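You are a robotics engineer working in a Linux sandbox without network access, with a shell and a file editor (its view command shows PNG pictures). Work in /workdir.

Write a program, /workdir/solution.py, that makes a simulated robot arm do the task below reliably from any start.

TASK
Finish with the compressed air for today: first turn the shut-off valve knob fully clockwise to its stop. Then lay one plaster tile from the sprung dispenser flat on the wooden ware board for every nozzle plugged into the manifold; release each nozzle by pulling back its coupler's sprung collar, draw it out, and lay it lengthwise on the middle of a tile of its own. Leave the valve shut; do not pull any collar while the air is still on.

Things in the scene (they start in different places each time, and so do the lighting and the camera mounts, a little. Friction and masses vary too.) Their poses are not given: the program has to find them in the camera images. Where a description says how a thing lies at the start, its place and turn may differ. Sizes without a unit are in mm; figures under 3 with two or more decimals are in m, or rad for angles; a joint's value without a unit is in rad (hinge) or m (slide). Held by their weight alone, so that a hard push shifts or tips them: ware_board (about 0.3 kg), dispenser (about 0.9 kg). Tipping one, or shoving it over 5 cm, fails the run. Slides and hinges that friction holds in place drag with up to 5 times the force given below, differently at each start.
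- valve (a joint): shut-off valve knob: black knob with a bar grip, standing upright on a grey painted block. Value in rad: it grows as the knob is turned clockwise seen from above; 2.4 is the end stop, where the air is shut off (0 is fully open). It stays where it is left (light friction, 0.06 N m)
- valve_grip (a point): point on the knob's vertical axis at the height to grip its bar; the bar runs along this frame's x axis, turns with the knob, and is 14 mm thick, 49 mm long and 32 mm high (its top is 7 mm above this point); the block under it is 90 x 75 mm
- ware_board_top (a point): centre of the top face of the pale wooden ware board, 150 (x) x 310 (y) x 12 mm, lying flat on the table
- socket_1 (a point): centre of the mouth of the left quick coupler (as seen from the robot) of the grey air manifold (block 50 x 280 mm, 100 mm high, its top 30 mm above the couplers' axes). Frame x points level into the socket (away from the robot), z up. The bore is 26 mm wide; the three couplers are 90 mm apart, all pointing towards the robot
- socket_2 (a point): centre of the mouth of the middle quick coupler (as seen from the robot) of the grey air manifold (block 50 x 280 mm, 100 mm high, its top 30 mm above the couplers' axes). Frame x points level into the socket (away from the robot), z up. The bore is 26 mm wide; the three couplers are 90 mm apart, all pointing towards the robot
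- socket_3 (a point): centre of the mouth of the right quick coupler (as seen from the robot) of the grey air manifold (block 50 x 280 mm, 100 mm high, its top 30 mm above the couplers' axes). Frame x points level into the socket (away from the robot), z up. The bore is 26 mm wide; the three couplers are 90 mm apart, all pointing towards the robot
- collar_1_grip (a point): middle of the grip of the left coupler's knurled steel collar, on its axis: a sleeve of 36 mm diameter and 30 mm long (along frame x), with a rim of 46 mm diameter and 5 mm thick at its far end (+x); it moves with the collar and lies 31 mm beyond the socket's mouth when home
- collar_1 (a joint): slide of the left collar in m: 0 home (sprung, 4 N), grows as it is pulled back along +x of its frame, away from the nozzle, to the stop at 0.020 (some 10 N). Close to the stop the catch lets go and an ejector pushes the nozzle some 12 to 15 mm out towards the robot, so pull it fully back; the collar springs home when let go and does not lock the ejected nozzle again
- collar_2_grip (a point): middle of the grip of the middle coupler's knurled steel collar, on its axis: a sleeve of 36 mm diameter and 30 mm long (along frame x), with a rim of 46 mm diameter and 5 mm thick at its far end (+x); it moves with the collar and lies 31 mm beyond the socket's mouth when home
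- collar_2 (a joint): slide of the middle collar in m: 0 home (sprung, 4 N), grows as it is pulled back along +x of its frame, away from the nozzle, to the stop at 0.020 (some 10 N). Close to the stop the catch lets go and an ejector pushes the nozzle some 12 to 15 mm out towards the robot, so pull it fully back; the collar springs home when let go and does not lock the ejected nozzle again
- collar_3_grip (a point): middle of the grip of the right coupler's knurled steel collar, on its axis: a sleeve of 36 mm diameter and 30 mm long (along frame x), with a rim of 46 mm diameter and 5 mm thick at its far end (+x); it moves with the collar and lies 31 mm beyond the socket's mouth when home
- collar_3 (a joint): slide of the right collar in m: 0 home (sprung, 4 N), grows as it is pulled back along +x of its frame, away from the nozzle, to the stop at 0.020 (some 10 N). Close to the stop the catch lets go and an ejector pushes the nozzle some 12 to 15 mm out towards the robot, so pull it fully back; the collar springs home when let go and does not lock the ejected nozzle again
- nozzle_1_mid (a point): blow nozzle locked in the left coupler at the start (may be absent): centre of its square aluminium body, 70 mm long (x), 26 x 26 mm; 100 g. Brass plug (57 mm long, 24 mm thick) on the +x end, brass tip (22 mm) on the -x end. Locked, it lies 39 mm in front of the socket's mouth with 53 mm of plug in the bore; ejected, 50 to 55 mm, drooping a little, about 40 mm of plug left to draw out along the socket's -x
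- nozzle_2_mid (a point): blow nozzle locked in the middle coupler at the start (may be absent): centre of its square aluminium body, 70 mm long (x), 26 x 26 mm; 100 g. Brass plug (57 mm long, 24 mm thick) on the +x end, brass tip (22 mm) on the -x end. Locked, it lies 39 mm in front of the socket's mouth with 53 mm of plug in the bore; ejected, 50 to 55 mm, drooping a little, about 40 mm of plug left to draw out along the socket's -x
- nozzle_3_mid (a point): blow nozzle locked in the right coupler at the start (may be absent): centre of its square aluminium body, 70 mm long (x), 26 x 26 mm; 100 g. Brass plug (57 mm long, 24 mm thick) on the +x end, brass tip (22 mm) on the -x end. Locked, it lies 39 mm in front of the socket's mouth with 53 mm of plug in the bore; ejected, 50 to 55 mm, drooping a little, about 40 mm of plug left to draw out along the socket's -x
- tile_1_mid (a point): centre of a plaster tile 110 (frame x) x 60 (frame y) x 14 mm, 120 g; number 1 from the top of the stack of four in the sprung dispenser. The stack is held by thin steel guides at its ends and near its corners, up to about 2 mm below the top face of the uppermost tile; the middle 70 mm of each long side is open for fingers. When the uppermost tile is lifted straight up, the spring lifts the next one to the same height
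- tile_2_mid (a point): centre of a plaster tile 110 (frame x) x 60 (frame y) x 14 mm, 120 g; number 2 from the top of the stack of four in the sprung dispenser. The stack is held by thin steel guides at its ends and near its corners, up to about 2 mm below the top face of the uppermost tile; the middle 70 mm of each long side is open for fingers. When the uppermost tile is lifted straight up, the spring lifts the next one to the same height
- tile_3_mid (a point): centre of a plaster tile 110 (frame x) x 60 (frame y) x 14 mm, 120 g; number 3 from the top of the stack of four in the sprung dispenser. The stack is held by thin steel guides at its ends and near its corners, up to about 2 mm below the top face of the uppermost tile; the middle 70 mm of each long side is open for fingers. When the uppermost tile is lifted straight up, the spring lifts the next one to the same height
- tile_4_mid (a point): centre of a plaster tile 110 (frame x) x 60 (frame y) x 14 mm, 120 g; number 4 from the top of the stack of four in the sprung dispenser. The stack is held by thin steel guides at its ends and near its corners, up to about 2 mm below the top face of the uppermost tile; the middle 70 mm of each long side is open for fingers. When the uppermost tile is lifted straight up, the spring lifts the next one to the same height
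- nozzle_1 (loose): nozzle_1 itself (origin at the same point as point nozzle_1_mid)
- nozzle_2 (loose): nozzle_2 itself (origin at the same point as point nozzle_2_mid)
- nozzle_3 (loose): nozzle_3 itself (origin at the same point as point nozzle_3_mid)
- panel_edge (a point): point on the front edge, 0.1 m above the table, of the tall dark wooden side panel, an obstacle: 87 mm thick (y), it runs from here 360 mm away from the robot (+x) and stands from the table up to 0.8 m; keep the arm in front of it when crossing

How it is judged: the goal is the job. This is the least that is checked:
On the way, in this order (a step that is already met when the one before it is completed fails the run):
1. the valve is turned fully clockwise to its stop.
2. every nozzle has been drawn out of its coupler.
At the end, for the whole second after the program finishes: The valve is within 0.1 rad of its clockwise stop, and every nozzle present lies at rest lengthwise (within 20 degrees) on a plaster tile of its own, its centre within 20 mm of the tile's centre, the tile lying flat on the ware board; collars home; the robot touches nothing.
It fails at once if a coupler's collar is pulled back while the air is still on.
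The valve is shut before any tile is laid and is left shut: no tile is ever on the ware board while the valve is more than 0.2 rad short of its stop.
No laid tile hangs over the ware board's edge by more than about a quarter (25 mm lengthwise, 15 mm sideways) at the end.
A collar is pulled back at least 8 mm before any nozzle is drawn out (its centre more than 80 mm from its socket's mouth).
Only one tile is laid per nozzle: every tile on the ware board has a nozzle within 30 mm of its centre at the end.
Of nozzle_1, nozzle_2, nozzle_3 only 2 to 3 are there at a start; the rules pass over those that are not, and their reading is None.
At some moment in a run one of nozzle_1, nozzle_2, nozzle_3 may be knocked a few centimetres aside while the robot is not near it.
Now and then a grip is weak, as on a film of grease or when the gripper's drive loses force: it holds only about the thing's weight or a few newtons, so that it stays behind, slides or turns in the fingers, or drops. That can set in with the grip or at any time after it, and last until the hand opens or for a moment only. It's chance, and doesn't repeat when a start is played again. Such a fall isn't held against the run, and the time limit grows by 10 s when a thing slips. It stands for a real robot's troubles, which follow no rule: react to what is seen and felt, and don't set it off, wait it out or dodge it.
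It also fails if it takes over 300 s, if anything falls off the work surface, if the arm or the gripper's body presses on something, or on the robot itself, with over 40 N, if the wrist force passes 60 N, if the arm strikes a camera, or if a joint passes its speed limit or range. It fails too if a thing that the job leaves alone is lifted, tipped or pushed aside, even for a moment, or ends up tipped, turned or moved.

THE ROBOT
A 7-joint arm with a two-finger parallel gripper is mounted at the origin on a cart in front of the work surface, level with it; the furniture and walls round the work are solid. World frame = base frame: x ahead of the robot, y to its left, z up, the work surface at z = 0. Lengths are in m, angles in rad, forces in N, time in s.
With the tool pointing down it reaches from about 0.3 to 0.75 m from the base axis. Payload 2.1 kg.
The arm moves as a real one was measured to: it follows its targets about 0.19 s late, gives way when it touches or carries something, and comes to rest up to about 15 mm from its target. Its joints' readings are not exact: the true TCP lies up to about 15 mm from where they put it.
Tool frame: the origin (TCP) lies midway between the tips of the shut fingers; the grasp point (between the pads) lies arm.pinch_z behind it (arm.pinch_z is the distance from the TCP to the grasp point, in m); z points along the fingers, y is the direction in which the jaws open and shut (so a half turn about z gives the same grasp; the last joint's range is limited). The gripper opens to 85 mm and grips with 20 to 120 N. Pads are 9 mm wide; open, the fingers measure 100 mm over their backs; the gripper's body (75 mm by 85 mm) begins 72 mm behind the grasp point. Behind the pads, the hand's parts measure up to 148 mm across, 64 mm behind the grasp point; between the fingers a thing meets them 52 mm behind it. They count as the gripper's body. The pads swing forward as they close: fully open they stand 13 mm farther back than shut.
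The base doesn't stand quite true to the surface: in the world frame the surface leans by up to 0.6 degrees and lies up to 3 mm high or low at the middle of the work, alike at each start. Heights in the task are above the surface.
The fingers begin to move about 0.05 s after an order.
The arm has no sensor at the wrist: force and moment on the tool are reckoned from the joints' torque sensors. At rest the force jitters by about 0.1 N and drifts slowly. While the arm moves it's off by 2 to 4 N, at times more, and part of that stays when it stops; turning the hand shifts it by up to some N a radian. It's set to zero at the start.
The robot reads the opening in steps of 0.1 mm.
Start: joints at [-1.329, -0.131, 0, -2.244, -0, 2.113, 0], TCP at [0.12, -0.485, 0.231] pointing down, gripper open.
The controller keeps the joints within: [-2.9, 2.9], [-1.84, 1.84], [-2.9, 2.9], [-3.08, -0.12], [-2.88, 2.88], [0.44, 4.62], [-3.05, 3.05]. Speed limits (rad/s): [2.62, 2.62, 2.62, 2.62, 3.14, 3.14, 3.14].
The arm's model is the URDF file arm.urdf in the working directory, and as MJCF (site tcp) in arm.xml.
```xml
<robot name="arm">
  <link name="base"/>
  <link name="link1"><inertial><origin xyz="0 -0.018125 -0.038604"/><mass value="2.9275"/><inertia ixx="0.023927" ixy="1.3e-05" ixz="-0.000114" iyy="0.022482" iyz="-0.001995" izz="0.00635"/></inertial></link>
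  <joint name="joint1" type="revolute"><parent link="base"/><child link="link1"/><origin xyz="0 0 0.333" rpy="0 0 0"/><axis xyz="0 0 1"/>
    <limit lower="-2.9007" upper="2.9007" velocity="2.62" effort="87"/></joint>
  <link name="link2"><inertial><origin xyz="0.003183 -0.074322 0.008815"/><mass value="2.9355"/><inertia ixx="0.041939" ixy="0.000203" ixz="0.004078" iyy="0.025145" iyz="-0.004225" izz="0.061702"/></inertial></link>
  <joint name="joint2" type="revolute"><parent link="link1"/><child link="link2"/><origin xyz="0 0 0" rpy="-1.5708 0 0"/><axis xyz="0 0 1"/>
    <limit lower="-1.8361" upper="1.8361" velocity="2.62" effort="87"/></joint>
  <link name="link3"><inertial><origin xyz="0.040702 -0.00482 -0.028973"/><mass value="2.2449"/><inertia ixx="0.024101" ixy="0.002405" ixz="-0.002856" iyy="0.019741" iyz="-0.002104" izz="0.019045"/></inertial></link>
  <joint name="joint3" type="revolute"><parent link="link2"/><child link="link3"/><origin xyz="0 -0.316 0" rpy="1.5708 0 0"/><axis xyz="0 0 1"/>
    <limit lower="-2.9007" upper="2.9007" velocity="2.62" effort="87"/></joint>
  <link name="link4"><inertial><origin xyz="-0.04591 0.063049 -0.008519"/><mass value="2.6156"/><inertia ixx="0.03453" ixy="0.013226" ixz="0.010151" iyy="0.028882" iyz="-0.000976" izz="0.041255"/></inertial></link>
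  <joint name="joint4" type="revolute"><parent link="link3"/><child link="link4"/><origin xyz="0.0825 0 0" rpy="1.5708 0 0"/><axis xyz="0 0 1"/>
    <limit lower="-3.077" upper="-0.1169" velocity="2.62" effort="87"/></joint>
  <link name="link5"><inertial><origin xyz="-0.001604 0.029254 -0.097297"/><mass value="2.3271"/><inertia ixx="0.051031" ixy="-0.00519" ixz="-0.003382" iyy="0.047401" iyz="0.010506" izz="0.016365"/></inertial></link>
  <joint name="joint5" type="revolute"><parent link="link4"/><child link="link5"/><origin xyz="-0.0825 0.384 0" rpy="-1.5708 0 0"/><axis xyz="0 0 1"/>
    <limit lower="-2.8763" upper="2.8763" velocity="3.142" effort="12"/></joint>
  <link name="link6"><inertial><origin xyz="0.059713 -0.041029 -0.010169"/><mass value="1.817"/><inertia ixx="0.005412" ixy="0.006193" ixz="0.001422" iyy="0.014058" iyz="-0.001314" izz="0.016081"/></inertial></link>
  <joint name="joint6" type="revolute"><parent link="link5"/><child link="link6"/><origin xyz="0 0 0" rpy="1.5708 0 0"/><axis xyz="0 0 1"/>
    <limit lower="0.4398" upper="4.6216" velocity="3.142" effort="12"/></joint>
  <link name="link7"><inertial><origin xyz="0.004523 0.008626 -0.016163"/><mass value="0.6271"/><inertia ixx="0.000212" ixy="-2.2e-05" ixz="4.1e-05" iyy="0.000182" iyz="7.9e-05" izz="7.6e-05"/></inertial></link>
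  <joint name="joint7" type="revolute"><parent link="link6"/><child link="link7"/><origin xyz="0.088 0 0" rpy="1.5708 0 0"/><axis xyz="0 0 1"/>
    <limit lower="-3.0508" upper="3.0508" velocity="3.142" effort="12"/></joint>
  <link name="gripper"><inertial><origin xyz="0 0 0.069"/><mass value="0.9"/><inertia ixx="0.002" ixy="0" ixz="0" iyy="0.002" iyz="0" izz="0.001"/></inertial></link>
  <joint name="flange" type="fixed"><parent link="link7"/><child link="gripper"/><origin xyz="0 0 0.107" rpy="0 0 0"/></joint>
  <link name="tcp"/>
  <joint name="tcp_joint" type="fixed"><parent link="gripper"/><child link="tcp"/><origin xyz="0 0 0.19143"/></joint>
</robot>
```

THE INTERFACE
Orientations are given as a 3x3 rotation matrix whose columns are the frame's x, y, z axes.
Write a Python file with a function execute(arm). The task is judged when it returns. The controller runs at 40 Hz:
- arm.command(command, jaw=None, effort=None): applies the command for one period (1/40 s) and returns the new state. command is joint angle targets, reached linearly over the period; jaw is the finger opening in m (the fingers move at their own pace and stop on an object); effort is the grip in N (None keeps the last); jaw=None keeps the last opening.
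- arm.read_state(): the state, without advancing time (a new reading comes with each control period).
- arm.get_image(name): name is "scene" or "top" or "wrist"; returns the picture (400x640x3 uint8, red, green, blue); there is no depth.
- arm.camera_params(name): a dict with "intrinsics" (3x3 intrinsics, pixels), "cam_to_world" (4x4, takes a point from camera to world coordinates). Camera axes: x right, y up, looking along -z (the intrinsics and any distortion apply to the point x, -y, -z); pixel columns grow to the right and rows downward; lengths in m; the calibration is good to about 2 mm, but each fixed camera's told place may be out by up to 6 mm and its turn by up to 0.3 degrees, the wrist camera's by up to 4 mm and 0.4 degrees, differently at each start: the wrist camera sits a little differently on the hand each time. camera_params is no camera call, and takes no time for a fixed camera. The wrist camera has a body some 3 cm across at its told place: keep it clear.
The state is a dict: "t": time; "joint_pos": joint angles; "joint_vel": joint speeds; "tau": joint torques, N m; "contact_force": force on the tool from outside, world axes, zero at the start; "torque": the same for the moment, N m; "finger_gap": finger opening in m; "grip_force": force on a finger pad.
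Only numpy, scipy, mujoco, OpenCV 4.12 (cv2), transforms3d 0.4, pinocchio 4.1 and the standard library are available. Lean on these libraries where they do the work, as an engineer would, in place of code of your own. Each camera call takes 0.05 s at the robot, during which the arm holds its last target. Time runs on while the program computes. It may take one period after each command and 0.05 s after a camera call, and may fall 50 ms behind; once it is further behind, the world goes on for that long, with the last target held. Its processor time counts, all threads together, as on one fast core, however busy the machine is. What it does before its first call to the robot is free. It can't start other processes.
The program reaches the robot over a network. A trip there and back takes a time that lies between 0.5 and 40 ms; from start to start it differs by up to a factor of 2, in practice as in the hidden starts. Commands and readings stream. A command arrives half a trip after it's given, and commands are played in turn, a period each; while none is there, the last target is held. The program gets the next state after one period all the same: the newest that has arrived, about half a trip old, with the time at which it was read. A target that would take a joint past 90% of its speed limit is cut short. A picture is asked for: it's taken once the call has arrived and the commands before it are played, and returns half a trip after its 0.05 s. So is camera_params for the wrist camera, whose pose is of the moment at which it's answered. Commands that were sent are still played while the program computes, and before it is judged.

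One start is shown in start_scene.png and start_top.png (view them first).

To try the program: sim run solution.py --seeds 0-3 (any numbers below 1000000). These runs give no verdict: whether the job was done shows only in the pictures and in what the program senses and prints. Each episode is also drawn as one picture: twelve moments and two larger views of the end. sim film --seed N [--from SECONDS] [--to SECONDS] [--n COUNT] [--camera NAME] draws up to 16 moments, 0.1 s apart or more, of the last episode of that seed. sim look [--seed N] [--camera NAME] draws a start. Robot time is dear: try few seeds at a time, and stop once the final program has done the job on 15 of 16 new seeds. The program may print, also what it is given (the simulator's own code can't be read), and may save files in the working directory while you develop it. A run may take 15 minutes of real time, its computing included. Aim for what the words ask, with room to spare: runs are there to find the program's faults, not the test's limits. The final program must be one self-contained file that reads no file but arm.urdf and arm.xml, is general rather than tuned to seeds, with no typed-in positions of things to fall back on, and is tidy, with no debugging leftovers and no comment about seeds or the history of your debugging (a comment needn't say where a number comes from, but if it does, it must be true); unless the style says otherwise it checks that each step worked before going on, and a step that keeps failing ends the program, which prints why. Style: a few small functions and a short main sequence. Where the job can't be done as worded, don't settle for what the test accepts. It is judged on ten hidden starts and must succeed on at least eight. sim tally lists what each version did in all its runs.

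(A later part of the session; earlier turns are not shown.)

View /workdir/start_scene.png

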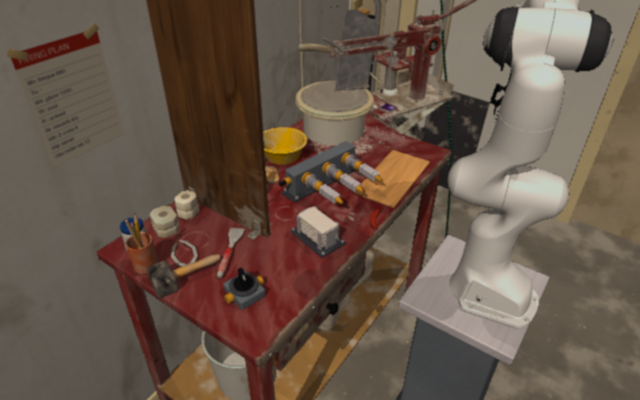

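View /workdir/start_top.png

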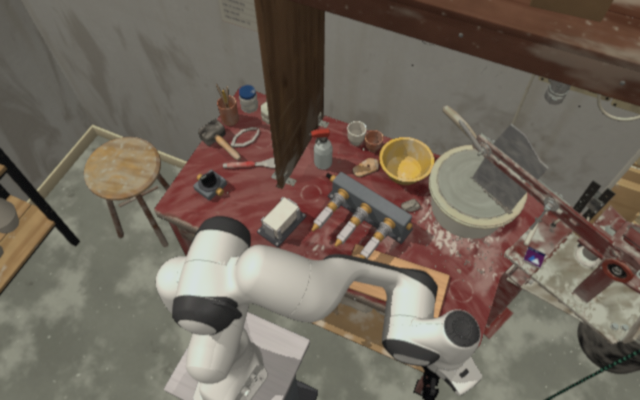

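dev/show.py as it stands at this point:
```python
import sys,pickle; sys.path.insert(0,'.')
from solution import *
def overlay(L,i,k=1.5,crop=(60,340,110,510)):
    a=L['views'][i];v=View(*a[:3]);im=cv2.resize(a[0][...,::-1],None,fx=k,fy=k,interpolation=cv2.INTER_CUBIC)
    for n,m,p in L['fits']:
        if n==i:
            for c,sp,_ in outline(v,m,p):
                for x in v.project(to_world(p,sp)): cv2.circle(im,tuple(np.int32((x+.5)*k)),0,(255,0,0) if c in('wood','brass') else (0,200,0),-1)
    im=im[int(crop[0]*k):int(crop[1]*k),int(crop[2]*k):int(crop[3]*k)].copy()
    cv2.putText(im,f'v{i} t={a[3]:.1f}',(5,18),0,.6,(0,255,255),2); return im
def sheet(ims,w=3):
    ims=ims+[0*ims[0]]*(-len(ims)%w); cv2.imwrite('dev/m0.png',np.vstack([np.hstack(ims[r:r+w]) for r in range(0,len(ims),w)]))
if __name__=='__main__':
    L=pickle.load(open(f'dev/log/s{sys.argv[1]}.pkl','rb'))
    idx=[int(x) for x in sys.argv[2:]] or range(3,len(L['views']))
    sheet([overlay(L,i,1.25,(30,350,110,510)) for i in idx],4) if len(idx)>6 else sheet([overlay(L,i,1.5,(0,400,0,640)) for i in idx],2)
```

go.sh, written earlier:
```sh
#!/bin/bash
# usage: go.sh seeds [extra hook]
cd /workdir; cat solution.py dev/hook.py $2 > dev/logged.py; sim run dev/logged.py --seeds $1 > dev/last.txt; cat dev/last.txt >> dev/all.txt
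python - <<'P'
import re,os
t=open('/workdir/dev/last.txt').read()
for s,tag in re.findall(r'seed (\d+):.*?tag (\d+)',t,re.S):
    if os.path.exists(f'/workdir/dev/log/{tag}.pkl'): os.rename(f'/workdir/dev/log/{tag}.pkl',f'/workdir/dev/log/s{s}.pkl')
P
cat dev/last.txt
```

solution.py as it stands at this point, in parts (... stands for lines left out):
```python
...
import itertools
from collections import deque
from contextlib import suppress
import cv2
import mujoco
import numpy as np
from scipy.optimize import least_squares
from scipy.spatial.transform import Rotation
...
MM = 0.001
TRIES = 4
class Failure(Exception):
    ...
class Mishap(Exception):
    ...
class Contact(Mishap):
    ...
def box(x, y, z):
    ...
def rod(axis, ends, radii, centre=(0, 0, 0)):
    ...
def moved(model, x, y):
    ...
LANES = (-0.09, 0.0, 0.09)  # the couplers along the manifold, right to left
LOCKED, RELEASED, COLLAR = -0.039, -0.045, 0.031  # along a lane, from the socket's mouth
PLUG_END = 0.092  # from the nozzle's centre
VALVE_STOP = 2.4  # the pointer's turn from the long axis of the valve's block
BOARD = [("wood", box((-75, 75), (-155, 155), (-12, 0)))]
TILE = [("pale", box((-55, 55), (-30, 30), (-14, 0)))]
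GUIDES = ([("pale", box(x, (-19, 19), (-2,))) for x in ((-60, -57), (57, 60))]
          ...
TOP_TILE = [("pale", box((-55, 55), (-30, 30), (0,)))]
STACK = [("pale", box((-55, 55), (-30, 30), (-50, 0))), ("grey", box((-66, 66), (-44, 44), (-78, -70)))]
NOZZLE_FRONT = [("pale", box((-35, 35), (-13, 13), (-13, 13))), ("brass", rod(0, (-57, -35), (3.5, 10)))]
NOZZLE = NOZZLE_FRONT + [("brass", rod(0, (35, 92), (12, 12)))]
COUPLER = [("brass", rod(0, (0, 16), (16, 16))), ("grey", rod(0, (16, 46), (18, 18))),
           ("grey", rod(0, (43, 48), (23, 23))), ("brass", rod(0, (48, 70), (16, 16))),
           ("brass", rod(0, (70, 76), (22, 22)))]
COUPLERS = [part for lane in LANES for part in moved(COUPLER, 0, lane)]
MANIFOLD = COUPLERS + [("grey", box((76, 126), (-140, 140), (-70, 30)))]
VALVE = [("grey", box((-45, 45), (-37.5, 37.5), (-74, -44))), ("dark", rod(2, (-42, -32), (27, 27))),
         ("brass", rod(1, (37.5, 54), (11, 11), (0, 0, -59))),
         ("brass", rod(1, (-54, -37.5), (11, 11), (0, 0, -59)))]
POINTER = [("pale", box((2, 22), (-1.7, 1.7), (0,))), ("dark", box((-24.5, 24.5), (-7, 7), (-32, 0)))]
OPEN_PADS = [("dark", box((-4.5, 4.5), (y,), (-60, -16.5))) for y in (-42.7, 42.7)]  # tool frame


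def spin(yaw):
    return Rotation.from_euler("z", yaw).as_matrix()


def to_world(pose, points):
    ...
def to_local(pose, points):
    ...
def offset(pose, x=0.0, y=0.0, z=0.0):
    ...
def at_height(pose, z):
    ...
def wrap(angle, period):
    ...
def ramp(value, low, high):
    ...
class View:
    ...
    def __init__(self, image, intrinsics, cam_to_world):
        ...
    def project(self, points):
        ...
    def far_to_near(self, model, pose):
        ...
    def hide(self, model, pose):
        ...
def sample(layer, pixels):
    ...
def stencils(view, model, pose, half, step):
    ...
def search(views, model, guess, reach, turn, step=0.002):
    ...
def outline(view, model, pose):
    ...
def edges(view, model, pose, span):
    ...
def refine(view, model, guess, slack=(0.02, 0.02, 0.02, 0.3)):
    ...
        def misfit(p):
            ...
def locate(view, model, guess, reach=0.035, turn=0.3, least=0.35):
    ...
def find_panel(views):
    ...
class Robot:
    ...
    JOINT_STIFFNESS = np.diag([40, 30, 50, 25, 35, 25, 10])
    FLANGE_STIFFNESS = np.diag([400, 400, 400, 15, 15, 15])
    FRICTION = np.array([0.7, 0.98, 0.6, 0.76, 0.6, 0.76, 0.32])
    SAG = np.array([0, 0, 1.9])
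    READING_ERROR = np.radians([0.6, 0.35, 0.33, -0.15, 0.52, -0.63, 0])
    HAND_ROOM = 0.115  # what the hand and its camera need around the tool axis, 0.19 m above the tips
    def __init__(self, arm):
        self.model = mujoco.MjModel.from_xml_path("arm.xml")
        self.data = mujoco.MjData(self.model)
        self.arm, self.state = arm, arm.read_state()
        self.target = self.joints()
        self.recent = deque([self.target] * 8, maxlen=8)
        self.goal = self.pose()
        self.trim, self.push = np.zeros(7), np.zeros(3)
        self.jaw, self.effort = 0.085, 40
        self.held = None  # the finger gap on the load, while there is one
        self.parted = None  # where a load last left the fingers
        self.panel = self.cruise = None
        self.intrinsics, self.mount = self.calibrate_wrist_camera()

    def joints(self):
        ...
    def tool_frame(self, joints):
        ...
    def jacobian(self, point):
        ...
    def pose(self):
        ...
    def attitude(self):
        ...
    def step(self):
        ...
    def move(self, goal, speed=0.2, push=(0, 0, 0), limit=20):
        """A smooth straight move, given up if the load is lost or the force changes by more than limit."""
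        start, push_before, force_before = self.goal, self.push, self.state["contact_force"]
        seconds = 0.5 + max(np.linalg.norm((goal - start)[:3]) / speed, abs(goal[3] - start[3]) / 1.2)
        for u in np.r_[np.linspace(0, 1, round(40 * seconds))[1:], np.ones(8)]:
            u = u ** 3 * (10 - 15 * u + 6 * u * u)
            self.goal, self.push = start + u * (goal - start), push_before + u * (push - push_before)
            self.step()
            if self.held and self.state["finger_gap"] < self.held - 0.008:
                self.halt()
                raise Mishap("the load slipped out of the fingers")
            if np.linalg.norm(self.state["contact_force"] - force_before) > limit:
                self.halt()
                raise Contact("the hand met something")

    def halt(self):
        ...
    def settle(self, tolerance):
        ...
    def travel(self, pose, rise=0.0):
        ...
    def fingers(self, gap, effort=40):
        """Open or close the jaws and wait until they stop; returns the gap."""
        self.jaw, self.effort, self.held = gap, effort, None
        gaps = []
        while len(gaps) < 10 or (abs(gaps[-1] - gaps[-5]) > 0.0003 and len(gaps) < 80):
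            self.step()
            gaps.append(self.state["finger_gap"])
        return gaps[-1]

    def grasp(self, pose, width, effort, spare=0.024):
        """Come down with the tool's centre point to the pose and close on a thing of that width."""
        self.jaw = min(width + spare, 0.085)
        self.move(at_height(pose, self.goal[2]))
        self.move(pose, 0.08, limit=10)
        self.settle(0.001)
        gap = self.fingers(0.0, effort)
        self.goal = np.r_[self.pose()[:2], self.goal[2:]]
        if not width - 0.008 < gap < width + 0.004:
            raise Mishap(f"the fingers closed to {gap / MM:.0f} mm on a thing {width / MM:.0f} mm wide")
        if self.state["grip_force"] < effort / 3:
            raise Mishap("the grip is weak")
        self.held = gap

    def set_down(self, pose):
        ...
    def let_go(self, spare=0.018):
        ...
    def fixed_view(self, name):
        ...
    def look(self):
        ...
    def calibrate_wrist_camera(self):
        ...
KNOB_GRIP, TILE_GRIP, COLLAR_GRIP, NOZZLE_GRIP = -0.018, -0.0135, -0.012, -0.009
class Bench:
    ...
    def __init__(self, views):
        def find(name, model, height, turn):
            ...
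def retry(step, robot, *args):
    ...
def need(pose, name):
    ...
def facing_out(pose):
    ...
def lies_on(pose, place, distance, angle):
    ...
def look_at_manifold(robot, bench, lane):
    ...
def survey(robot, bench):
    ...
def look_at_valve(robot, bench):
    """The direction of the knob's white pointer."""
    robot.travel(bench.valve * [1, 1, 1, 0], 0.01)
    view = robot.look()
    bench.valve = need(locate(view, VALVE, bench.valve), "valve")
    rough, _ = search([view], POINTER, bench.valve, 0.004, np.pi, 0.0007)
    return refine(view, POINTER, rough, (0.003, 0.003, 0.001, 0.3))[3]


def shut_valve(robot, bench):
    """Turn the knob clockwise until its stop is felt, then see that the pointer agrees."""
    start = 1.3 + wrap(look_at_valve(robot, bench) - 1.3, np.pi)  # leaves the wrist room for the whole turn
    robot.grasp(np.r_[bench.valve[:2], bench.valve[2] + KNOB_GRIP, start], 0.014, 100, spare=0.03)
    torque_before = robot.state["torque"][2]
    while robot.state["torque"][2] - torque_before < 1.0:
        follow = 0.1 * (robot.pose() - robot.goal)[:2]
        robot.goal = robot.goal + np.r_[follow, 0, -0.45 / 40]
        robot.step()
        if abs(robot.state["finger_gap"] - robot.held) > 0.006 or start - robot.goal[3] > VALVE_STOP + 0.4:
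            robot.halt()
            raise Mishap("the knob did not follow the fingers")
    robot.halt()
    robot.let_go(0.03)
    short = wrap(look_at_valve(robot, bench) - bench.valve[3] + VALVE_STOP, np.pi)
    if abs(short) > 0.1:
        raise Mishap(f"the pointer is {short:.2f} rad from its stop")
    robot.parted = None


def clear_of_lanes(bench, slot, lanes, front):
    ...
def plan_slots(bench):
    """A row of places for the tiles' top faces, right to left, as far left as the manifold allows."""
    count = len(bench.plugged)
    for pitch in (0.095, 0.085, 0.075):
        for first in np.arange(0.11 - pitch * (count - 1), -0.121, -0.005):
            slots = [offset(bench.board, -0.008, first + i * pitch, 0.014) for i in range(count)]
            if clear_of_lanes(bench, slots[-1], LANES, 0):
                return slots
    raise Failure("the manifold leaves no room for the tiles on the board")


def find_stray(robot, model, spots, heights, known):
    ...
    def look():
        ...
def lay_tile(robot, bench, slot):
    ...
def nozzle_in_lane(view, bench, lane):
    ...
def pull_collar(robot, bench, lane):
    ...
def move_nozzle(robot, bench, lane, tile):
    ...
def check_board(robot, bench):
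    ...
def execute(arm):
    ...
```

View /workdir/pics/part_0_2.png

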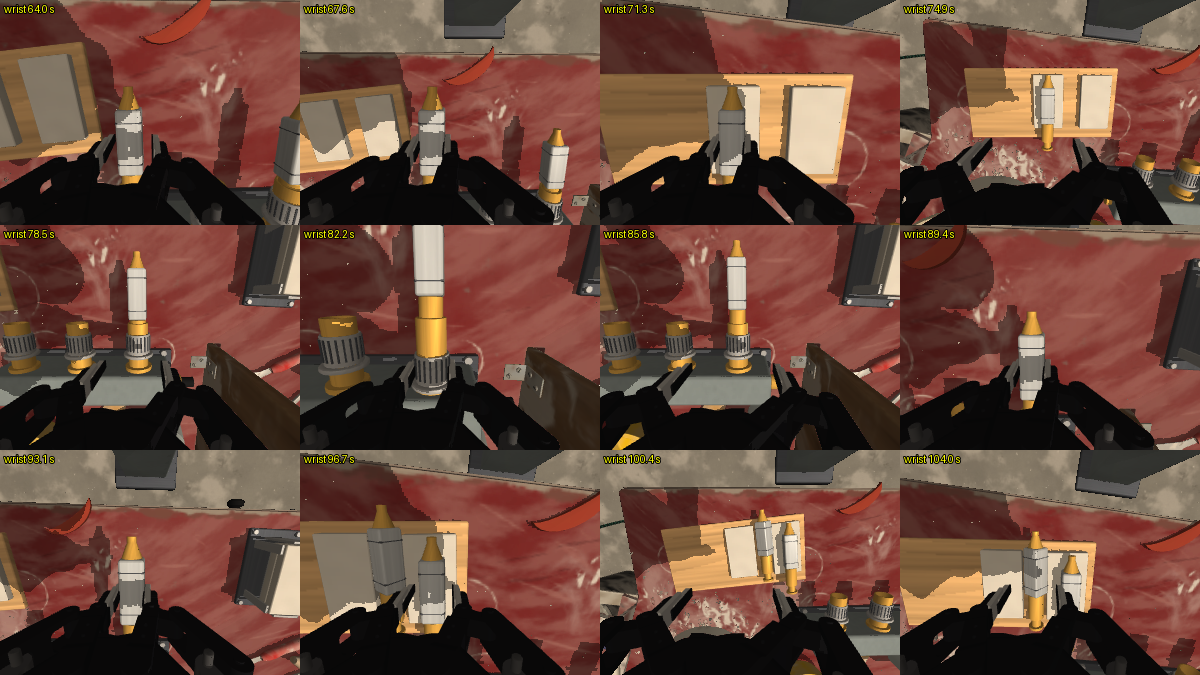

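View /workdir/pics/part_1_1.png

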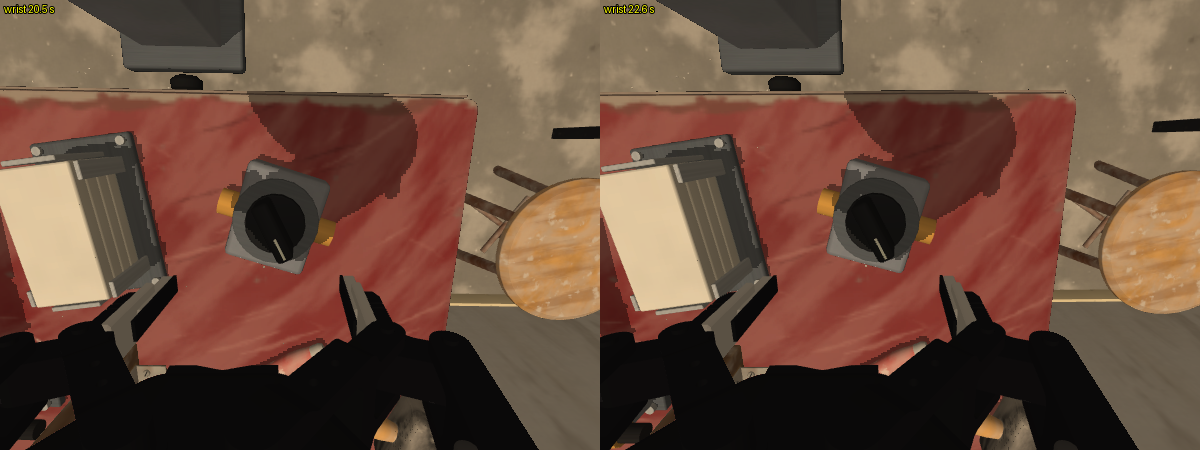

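```bash
cd /workdir; python - <<'E'
s=open('solution.py').read()
def rep(a,b):
    global s
    assert s.count(a)==1,a
    s=s.replace(a,b)
rep('(y,), (-60, -16.5))) for y in (-42.7, 42.7)]','(y,), (-57, -13))) for y in (-43.6, 43.6)]')
rep('return refine(view, POINTER, rough, (0.003, 0.003, 0.001, 0.3))[3]','return refine(view, POINTER[:1], rough, (0.005, 0.005, 0.001, 0.3))[3]')
rep('''        self.held = None  # the finger gap on the load, while there is one''','''        self.held = None  # the width of the load, while there is one''')
rep('self.held - 0.008:','self.held - 0.01:')
rep('gap < width + 0.004:','gap < width + 0.011:')
rep('self.held = gap\n','self.held = width\n')
rep('''abs(robot.state["finger_gap"] - robot.held) > 0.006''','''abs(robot.state["finger_gap"] - robot.held) > 0.008''')
rep('''    for pitch in (0.095, 0.085, 0.075):
        for first in np.arange(0.11 - pitch * (count - 1), -0.121, -0.005):
            slots = [offset(bench.board, -0.008, first + i * pitch, 0.014) for i in range(count)]
''','''    for span in np.arange(0.19, 0.075 * (count - 1) - 0.001, -0.01):
        for first in np.arange(0.11 - span, -0.121, -0.005):
            slots = [offset(bench.board, -0.008, y, 0.014) for y in np.linspace(first, first + span, count)]
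''')
open('solution.py','w').write(s)
E
cat > dev/touch.py <<'E'
def _touch(robot,pose,name):
    robot.travel(pose); robot.fingers(0.0); robot.move(offset(pose,z=.012),.1); robot.settle(.001)
    f0=robot.state['contact_force'][2]
    while robot.state['contact_force'][2]-f0<3.5 and robot.goal[2]>pose[2]-.02:
        robot.goal=robot.goal-[0,0,.008/40,0]; robot.step()
    print('TOUCH',name,'true minus vision mm %.1f'%((robot.pose()[2]-pose[2])*1000),'z',robot.pose()[2]); robot.halt(); robot.let_go(); robot.fingers(.085)
_sv=survey
def survey(robot,bench):
    _sv(robot,bench); l=bench.plugged[0]
    _touch(robot,offset(bench.manifold,-.02,l,.013),'nozzle top'); _touch(robot,offset(bench.board,-.008,-.08),'board')
_lt=lay_tile
def lay_tile(robot,bench,slot):
    if not bench.tiles: _touch(robot,bench.valve*[1,1,1,0],'valve')
    _lt(robot,bench,slot); _touch(robot,bench.tiles[-1],'tile')
E
time dev/go.sh 1,3 dev/touch.py && python dev/show.py 1
```

```text
seed 1: ran (161.34 s, 4.12 s of it while the program computed)
  peaks (forces smoothed over 0.04 s; joint_speed as a share of its limit): {'wrist_N': 20.04, 'joint_speed': 0.56}
  printed:
    tag 23437
    mount [-2.7191 -2.1015  3.3247]
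    rough [0.5953 0.169 ] [ 0.44    0.324   0.074  -0.3696] [0.448  0.164  0.078  0.1848] [ 0.524 -0.052  0.07   0.   ] [ 0.44   -0.332   0.012   0.0924]
       3.1 v3 BOARD [ 0.4405 -0.3386  0.0123  0.1008] d [ 0.5 -6.6  0.3  8.4] score 0.91 
       5.2 v4 COUPLERS [ 0.527  -0.0532  0.0701 -0.014 ] d [  3.   -1.2   0.1 -14. ] score 0.61 
       5.2 v4 NOZZLE_FRONT [ 0.4502 -0.1713  0.0715 -0.1995] d [ -15.5  -28.9    1.4 -185.5] score 0.10 NONE
       5.2 v4 NOZZLE_FRONT [ 0.4871 -0.053   0.0588 -0.0295] d [ 20.1  -0.5 -11.3 -15.5] score 0.76 
       5.2 v4 NOZZLE_FRONT [ 0.4886  0.0394  0.0604 -0.0142] d [20.3  1.8 -9.7 -0.3] score 0.61 
       7.0   fingers (0.0,) 0.0 err [-0.   0.7  0.3  0.4] z 0.1304 F [ 0.9  4.2 -0. ]
    TOUCH nozzle top true minus vision mm 0.5 z 0.08357717223542457
      10.5   halt [ 0.5071 -0.0527  0.0835 -0.0139]
      10.8   fingers (0.018,) 17.9 err [ 0.6 -0.1  0.4 -0.2] z 0.0840 F [1.  3.2 1.5]
      12.4   fingers (0.085,) 85.0 err [ 0.5 -0.   0.  -0.1] z 0.1301 F [1.2 2.7 0.2]
      15.4   fingers (0.0,) 0.0 err [ 0.1 -0.  -0.4 -1.7] z 0.1298 F [ 1.3  4.7 -0.3]
    TOUCH board true minus vision mm 5.7 z 0.01796232093410588
      18.4   halt [ 0.4405 -0.4188  0.018   0.0991]
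      18.7   fingers (0.018,) 17.9 err [0.9 0.7 0.3 1.5] z 0.0183 F [1.  4.  1.3]
      20.8   fingers (0.085,) 85.0 err [1.  0.4 0.  1.4] z 0.1301 F [0.8 3.  0.3]
    plugged [0.0, 0.09] slots [np.float64(-0.095), np.float64(0.095)]
      24.5 v5 VALVE [ 0.4381  0.3335  0.0633 -0.2843] d [ -1.9   9.5 -10.7  85.3] score 0.72 
      24.5 valve reading 2.1947555542928456 short -1.4041602181299542
      29.5   fingers (0.0, 100) 10.6 err [-1.  -0.9  0.1 -1.9] z 0.0455 F [-3.6  3.6  0.6]
      34.0   halt [0.4338 0.3333 0.0454 0.3807]
      34.4   fingers (0.040577999999999996,) 40.6 err [ 0.2  0.1 -0.3  0.9] z 0.0451 F [0.9 4.3 0.5]
      36.8 v6 VALVE [ 0.4383  0.3333  0.063  -0.2791] d [ 0.2 -0.3 -0.3  5.2] score 0.73 
      36.8 valve reading 0.4554588709629023 short -0.007076393724191554
      38.5   fingers (0.0,) 0.0 err [-0.3 -0.1 -0.5  0.2] z 0.1296 F [ 1.7  3.7 -0.2]
    TOUCH valve true minus vision mm 11.6 z 0.07459269752485245
      40.3   halt [0.4387 0.3336 0.0746 0.0001]
      40.6   fingers (0.018,) 18.1 err [ 0.4  0.2  0.3 -0.1] z 0.0749 F [1.4 4.1 0.5]
      42.3   fingers (0.085,) 85.0 err [ 0.1  0.  -0.  -0.2] z 0.1301 F [0.9 3.5 0.5]
      44.0 v7 ? [0.4435 0.1671 0.0742 0.1505] d [ -4.5   3.1  -3.8 -34.3] score 0.71 
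      46.6   fingers (0.0, 50) 57.1 err [ 0.1 -0.2 -0.2  1.4] z 0.0583 F [-0.1  3.4 -0. ]
      54.0   halt [ 0.4429 -0.4348  0.0161  0.1004]
      54.4   fingers (0.07514699999999999,) 75.2 err [ 0.1 -0.2  0.  -0.2] z 0.0161 F [0.  3.8 0.1]
      56.0 v8 TILE [ 0.4445 -0.4352  0.0246  0.101 ] d [ 2.4 -1.3 -1.6  0.2] score 0.79 
      57.4   fingers (0.0,) 0.0 err [-0.5 -0.1 -0.3 -0.4] z 0.1298 F [ 1.3  4.4 -0.1]
    TOUCH tile true minus vision mm 7.4 z 0.03207843547828507
      60.6   halt [ 0.4449 -0.4361  0.0322  0.1008]
      61.0   fingers (0.018,) 18.1 err [0.2 0.5 0.3 0.5] z 0.0325 F [0.2 4.2 0.1]
      62.9   fingers (0.085,) 85.0 err [0.3 0.3 0.1 0.4] z 0.1302 F [ 1.9  3.3 -0.8]
      66.1 v9 ? [0.4435 0.167  0.0741 0.15  ] d [-0.5  0.   2.   2.5] score 0.72 
      68.8   fingers (0.0, 50) 57.1 err [-0.1 -0.1 -0.4  0.8] z 0.0580 F [0.7 3.9 0.4]
      75.8   halt [ 0.4236 -0.2455  0.0139  0.1   ]
      76.1   fingers (0.07514699999999999,) 75.2 err [ 0.  -0.  -0.1  0. ] z 0.0138 F [1.4 3.9 0.4]
      77.7 v10 TILE [ 0.4254 -0.2461  0.0224  0.1036] d [ 2.4 -1.3 -3.9  2.8] score 0.78 
      79.2   fingers (0.0,) 0.0 err [-0.4 -0.2 -0.5 -1.3] z 0.1296 F [ 1.2  3.4 -0.1]
    TOUCH tile true minus vision mm 7.9 z 0.03027176463366152
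      81.8   halt [ 0.4259 -0.2468  0.0303  0.1027]
      82.1   fingers (0.018,) 18.1 err [0.4 0.5 0.4 1.1] z 0.0307 F [1.2 4.1 0.1]
      84.1   fingers (0.085,) 85.0 err [ 0.4  0.4 -0.4  1. ] z 0.1297 F [ 0.7  4.  -0.9]
      86.0 v11 COUPLERS [ 0.5272 -0.0533  0.0695 -0.0142] d [ 0.2 -0.  -0.7 -0.2] score 0.61 
      86.0 v11 NOZZLE_FRONT [ 0.4858 -0.0532  0.0554 -0.0237] d [ 18.6  -0.8 -14.1  -9.5] score 0.78 
      88.8   fingers (0.0, 60) 32.2 err [-0.3  0.8  0.  -0.8] z 0.0575 F [ 0.8  3.9 -0.5]
      92.0   fingers (0.05025,) 50.3 err [ 0.8  0.1 -0.6 -2.6] z 0.0569 F [2.1 3.8 0.7]
      94.0 v12 COUPLERS [ 0.5271 -0.053   0.0696 -0.0147] d [-0.   0.2  0.2 -0.5] score 0.61 
      94.0 v12 NOZZLE_FRONT [ 0.4714 -0.0529  0.055  -0.0254] d [  4.3  -0.7 -14.6 -10.7] score 0.82 
      97.3   fingers (0.0, 60) 23.5 err [ 0.2  0.6 -0.1 -1.6] z 0.0575 F [ 1.1  4.1 -0.1]
      99.6 v13 NOZZLE [ 0.4167 -0.0504  0.0642 -0.0182] d [ 1.4  0.4 -2.4 -3.5] score 0.30 
     105.9   halt [ 0.4446 -0.4365  0.0362  0.0988]
     106.2   fingers (0.04121999999999999,) 41.3 err [ 0.2 -0.2  0.4  0. ] z 0.0367 F [ 0.4  3.9 -0.5]
     109.0 v14 TILE [ 0.4461 -0.4506  0.0045  0.0972] d [  1.6 -15.4 -20.1  -3.8] score 0.67 
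     109.0 v14 TILE [ 0.4261 -0.2475  0.0222  0.0984] d [ 0.7 -1.4 -0.2 -5.2] score 0.79 
     109.0 v14 NOZZLE [ 0.4507 -0.4489  0.0289  0.2147] d [  4.5   1.7  11.4 117.5] score 0.51 
     109.0 STRAY SEARCH
     112.0 v16 NOZZLE [ 0.4626 -0.4496  0.0199  0.2982] d [  1.5   7.    2.3 -76.2] score 0.30 NONE
     114.9 v18 NOZZLE [ 0.4619 -0.4543  0.0225  0.3382] d [ 2.3 -2.8  5.  54.5] score 0.33 NONE
     119.4 v20 NOZZLE [ 0.6323 -0.1825  0.0466  2.4152] d [  26.1   10.3   29.  -157.3] score 0.26 NONE
     119.4 stray None
    check board: the stray nozzle is not where it was expected
     119.6   fingers (0.085,) 85.0 err [ 0.7 -0.1  0.4 -0.7] z 0.1305 F [ 0.4  2.5 -0.5]
     122.1 v21 TILE [ 0.4462 -0.4505  0.0045  0.0968] d [ 0.1  0.1  0.  -0.5] score 0.67 
     122.1 v21 TILE [ 0.4259 -0.2475  0.0226  0.0975] d [-0.2 -0.   0.4 -0.9] score 0.79 
     122.1 v21 NOZZLE [ 0.4498 -0.4474  0.0321  0.2143] d [  3.6   3.1  14.6 117.6] score 0.53 
     122.1 STRAY SEARCH
     125.2 v23 NOZZLE [ 0.4626 -0.4494  0.0197  0.2984] d [  1.4   7.1   2.2 -75.6] score 0.30 NONE
     128.1 v25 NOZZLE [ 0.4604 -0.4537  0.0246  0.3303] d [ 0.8 -2.2  7.1 46.7] score 0.33 NONE
     132.6 v27 NOZZLE [ 0.6324 -0.1835  0.0443  2.3959] d [  26.2    9.4   26.8 -176.6] score 0.26 NONE
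     132.6 stray None
    check board: the stray nozzle is not where it was expected
     132.9   fingers (0.085,) 85.0 err [ 0.7 -0.2  0.5 -0.4] z 0.1306 F [ 1.   2.9 -0.2]
     135.4 v28 TILE [ 0.4462 -0.4505  0.0045  0.0969] d [ 0.  -0.  -0.   0.1] score 0.67 
     135.4 v28 TILE [ 0.4259 -0.2475  0.0225  0.0984] d [-0.  -0.  -0.1  1. ] score 0.79 
     135.4 v28 NOZZLE [ 0.4506 -0.4485  0.0295  0.2241] d [  4.4   2.   12.  127.2] score 0.52 
     135.4 STRAY SEARCH
     138.3 v30 NOZZLE [ 0.461  -0.4523  0.0233  0.327 ] d [ -0.2   4.1   5.8 -47.1] score 0.31 NONE
     141.2 v32 NOZZLE [ 0.4622 -0.4542  0.022   0.3383] d [ 2.6 -2.7  4.5 54.6] score 0.33 NONE
     145.7 v34 NOZZLE [ 0.633  -0.1802  0.0489  2.471 ] d [  26.8   12.7   31.4 -101.5] score 0.26 NONE
     145.7 stray None
    check board: the stray nozzle is not where it was expected
     146.0   fingers (0.085,) 85.0 err [ 0.7 -0.2  0.4 -0.3] z 0.1306 F [1.9 1.8 0.1]
     148.4 v35 TILE [ 0.4462 -0.4505  0.0045  0.0971] d [-0.   0.   0.   0.2] score 0.67 
     148.4 v35 TILE [ 0.426  -0.2475  0.0223  0.097 ] d [ 0.   0.1 -0.2 -1.4] score 0.79 
     148.4 v35 NOZZLE [ 0.4496 -0.4481  0.0327  0.1725] d [ 3.4  2.4 15.1 75.4] score 0.52 
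     148.4 STRAY SEARCH
     151.5 v37 NOZZLE [ 0.4612 -0.4517  0.023   0.3224] d [  0.    4.7   5.5 -51.9] score 0.31 NONE
     154.4 v39 NOZZLE [ 0.4612 -0.4537  0.0233  0.3299] d [ 1.6 -2.2  5.8 46.3] score 0.33 NONE
     158.9 v41 NOZZLE [ 0.632  -0.1825  0.0465  2.4231] d [  25.8   10.4   29.  -149.5] score 0.26 NONE
     158.9 stray None
    check board: the stray nozzle is not where it was expected
     159.2   fingers (0.085,) 85.0 err [ 0.8 -0.2  0.5 -0.3] z 0.1306 F [ 1.2  2.3 -0.7]
    Stopped: 'check board' failed 4 times
     159.9 end
seed 3: stopped at 115.62 s: the arm or the gripper's body pressed on something with over 40 N (gripper body/arm wrist3 on jolley_c7) (115.62 s, 1.7 s of it while the program computed)
  peaks (forces smoothed over 0.04 s; joint_speed as a share of its limit): {'wrist_N': 43.69, 'joint_speed': 0.56}
  printed:
    tag 15560
    mount [-0.8659  0.6308  4.3385]
    rough [0.6061 0.1594] [ 0.484   0.304   0.074  -0.1848] [ 0.444   0.096   0.078  -0.3696] [ 0.504 -0.096  0.07  -0.1  ] [ 0.564 -0.432  0.012  0.   ]
       3.2 v3 BOARD [ 0.5655 -0.4179  0.0129 -0.0463] d [  1.5  14.1   0.9 -46.3] score 0.80 
       5.5 v4 COUPLERS [ 0.5012 -0.0861  0.0725 -0.099 ] d [-2.8  9.9  2.5  1. ] score 0.64 
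       5.5 v4 NOZZLE_FRONT [ 0.4521 -0.1739  0.0612 -0.1012] d [ 19.5  -4.2 -11.3  -2.2] score 0.81 
       5.5 v4 NOZZLE_FRONT [ 0.4619 -0.0816  0.0638 -0.1039] d [20.4 -1.4 -8.7 -4.9] score 0.63 
       5.5 v4 NOZZLE_FRONT [ 0.4587  0.0494  0.0643 -0.3852] d [   8.3   40.    -8.2 -286.2] score 0.01 NONE
       7.6   fingers (0.0,) 0.0 err [ 0.1  0.4 -0.  -1.9] z 0.1325 F [-1.4 -1.1 -1.4]
    TOUCH nozzle top true minus vision mm -0.9 z 0.08459580140307862
      11.1   halt [ 0.4728 -0.1735  0.0845 -0.0999]
      11.4   fingers (0.018,) 17.9 err [ 0.5 -0.2  0.4  0.2] z 0.0849 F [-1.9 -0.3 -0.1]
      13.0   fingers (0.085,) 85.0 err [ 0.3 -0.1  0.   0.2] z 0.1325 F [-1.7  0.2 -2.1]
      15.8   fingers (0.0,) 0.0 err [ 0.2 -0.1  0.5 -1.7] z 0.1330 F [-0.1 -1.  -0.5]
    TOUCH board true minus vision mm 5.8 z 0.0187398598178799
      18.8   halt [ 0.5538 -0.4974  0.0188 -0.0479]
      19.1   fingers (0.018,) 18.1 err [0.9 0.5 0.3 1. ] z 0.0191 F [-0.6 -0.6 -0.9]
      21.2   fingers (0.085,) 85.0 err [0.9 0.6 0.3 1.1] z 0.1328 F [-0.8 -0.1 -1.5]
    plugged [-0.09, 0.0] slots [np.float64(-0.08), np.float64(0.11)]
      26.8 v5 VALVE [ 0.4799  0.3264  0.0648 -0.113 ] d [-4.1 22.4 -9.2 71.8] score 0.63 
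      26.8 valve reading 2.3801368440433675 short -1.3900065041561707
      32.0   fingers (0.0, 100) 10.3 err [-0.1 -0.6  0.1 -1.7] z 0.0469 F [-0.  -2.  -1.5]
      36.5   halt [0.4762 0.3259 0.0469 0.5422]
      36.9   fingers (0.040449,) 40.5 err [-0.3 -0.2 -0.9  1.5] z 0.0460 F [-1.3 -1.2 -1.1]
      39.4 v6 VALVE [ 0.48    0.3262  0.0648 -0.1117] d [ 0.1 -0.2 -0.   1.3] score 0.73 
      39.4 valve reading 0.6341024899295957 short 0.004209108074917367
      41.1   fingers (0.0,) 0.0 err [-0.3  0.  -0.4  0.5] z 0.1321 F [-1.7 -1.  -1.1]
    TOUCH valve true minus vision mm 9.7 z 0.07454774879753975
      43.5   halt [0.4808 0.327  0.0746 0.0006]
      43.8   fingers (0.018,) 18.1 err [ 0.2 -0.1  0.2 -0.3] z 0.0748 F [-2.  -0.4 -0.4]
      45.5   fingers (0.085,) 85.0 err [ 0.3 -0.1  0.  -0.4] z 0.1325 F [-1.6 -0.2 -1.4]
      47.2 v7 ? [ 0.4364  0.1091  0.0741 -0.3792] d [-7.6 13.1 -3.9 -9.6] score 0.70 
      50.0   fingers (0.0, 50) 57.1 err [-0.1  0.3 -0.2  1.5] z 0.0590 F [-0.6 -0.7 -0. ]
      57.6   halt [ 0.5546 -0.4982  0.0169 -0.0465]
      57.9   fingers (0.07514699999999999,) 75.2 err [-0.2 -0.2 -0.5 -0.5] z 0.0164 F [-0.  -0.7 -0.8]
      59.5 v8 TILE [ 0.5554 -0.4986  0.028  -0.0459] d [ 1.7 -1.2  1.1  0.4] score 0.43 
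      60.9   fingers (0.0,) 0.0 err [-0.3 -0.2  0.1 -0.8] z 0.1326 F [-1.2 -1.1 -1.1]
    TOUCH tile true minus vision mm 4.7 z 0.03277472777199089
      63.9   halt [ 0.5554 -0.4989  0.0328 -0.0462]
      64.2   fingers (0.018,) 17.9 err [0.9 0.6 0.3 0.1] z 0.0331 F [-1.2 -0.  -0.8]
      66.2   fingers (0.085,) 85.0 err [1.  0.4 0.5 0. ] z 0.1330 F [-0.2 -0.5 -1.3]
      69.4 v9 ? [ 0.4348  0.11    0.076  -0.3777] d [-1.8  1.1  3.4  2.1] score 0.69 
      72.2   fingers (0.0, 50) 57.0 err [ 0.1 -0.2 -0.2  0.1] z 0.0597 F [-1.6 -0.8 -0.2]
      79.3   halt [ 0.5633 -0.3083  0.0158 -0.0476]
      79.6   fingers (0.075018,) 75.1 err [-0.3  0.1 -0.9 -0. ] z 0.0149 F [-2.   0.1 -1. ]
      81.2 v10 TILE [ 0.5643 -0.3087  0.0259 -0.0459] d [ 1.8 -1.1 -1.   0.4] score 0.47 
      82.6   fingers (0.0,) 0.0 err [-0.4  0.1 -0.3 -1.4] z 0.1322 F [-2.3 -0.7 -1.4]
    TOUCH tile true minus vision mm 4.9 z 0.030797630455795894
      85.6   halt [ 0.5645 -0.309   0.0308 -0.0472]
      85.9   fingers (0.018,) 18.1 err [0.9 1.1 0.3 1.7] z 0.0311 F [-1.5  0.3  0.5]
      87.9   fingers (0.085,) 85.0 err [0.8 0.4 0.2 0.8] z 0.1327 F [-0.7 -1.  -1.5]
      89.4 v11 COUPLERS [ 0.5022 -0.0861  0.0694 -0.1021] d [ 0.9 -0.  -3.1 -3. ] score 0.67 
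      89.4 v11 NOZZLE_FRONT [ 0.4525 -0.1716  0.0642 -0.1025] d [19.2 -2.1 -5.2 -0.4] score 0.64 
      92.3   fingers (0.0, 60) 32.4 err [-0.3  0.7  0.1 -0.7] z 0.0575 F [-1.5  1.1 -1.6]
      95.4   fingers (0.05037899999999999,) 50.4 err [ 0.8 -0.2 -0.5 -1.3] z 0.0569 F [-1.   0.2 -0.7]
      97.5 v12 COUPLERS [ 0.5022 -0.086   0.0693 -0.1017] d [ 0.1  0.1 -0.1  0.4] score 0.67 
      97.5 v12 NOZZLE_FRONT [ 0.4384 -0.17    0.0617 -0.1037] d [ 5.  -0.6 -7.6 -2. ] score 0.67 
     100.8   fingers (0.0, 60) 23.6 err [ 0.3  0.2 -0.1 -1.9] z 0.0573 F [-1.9  0.6 -1.1]
     103.1 v13 NOZZLE [ 0.3817 -0.1634  0.0667 -0.1065] d [-0.2  0.6  0.4 -4.8] score 0.35 
     110.0   halt [ 0.5572 -0.4992  0.0357 -0.0447]
     110.3   fingers (0.041607,) 41.7 err [-0.9  0.8 -1.5  0. ] z 0.0342 F [-1.1 -0.2 -1.1]
     113.0 v14 TILE [ 0.5422 -0.5127  0.0155 -0.0354] d [-13.2 -14.1 -12.5  10.5] score 0.36 
     113.0 v14 TILE [ 0.5502 -0.3143  0.0217 -0.0461] d [-14.1  -5.6  -4.3  -0.2] score 0.44 
     113.0 v14 NOZZLE [ 0.5606 -0.5092  0.0305  0.0458] d [18.3  3.5  2.1 81.2] score 0.38 
     113.0 STRAY SEARCH
seed 1 drawn, picture: /workdir/pics/film_30_1.png
seed 3 drawn, picture: /workdir/pics/film_30_3.png
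2 run

real	5m38.635s
user	0m0.087s
sys	0m0.031s
```

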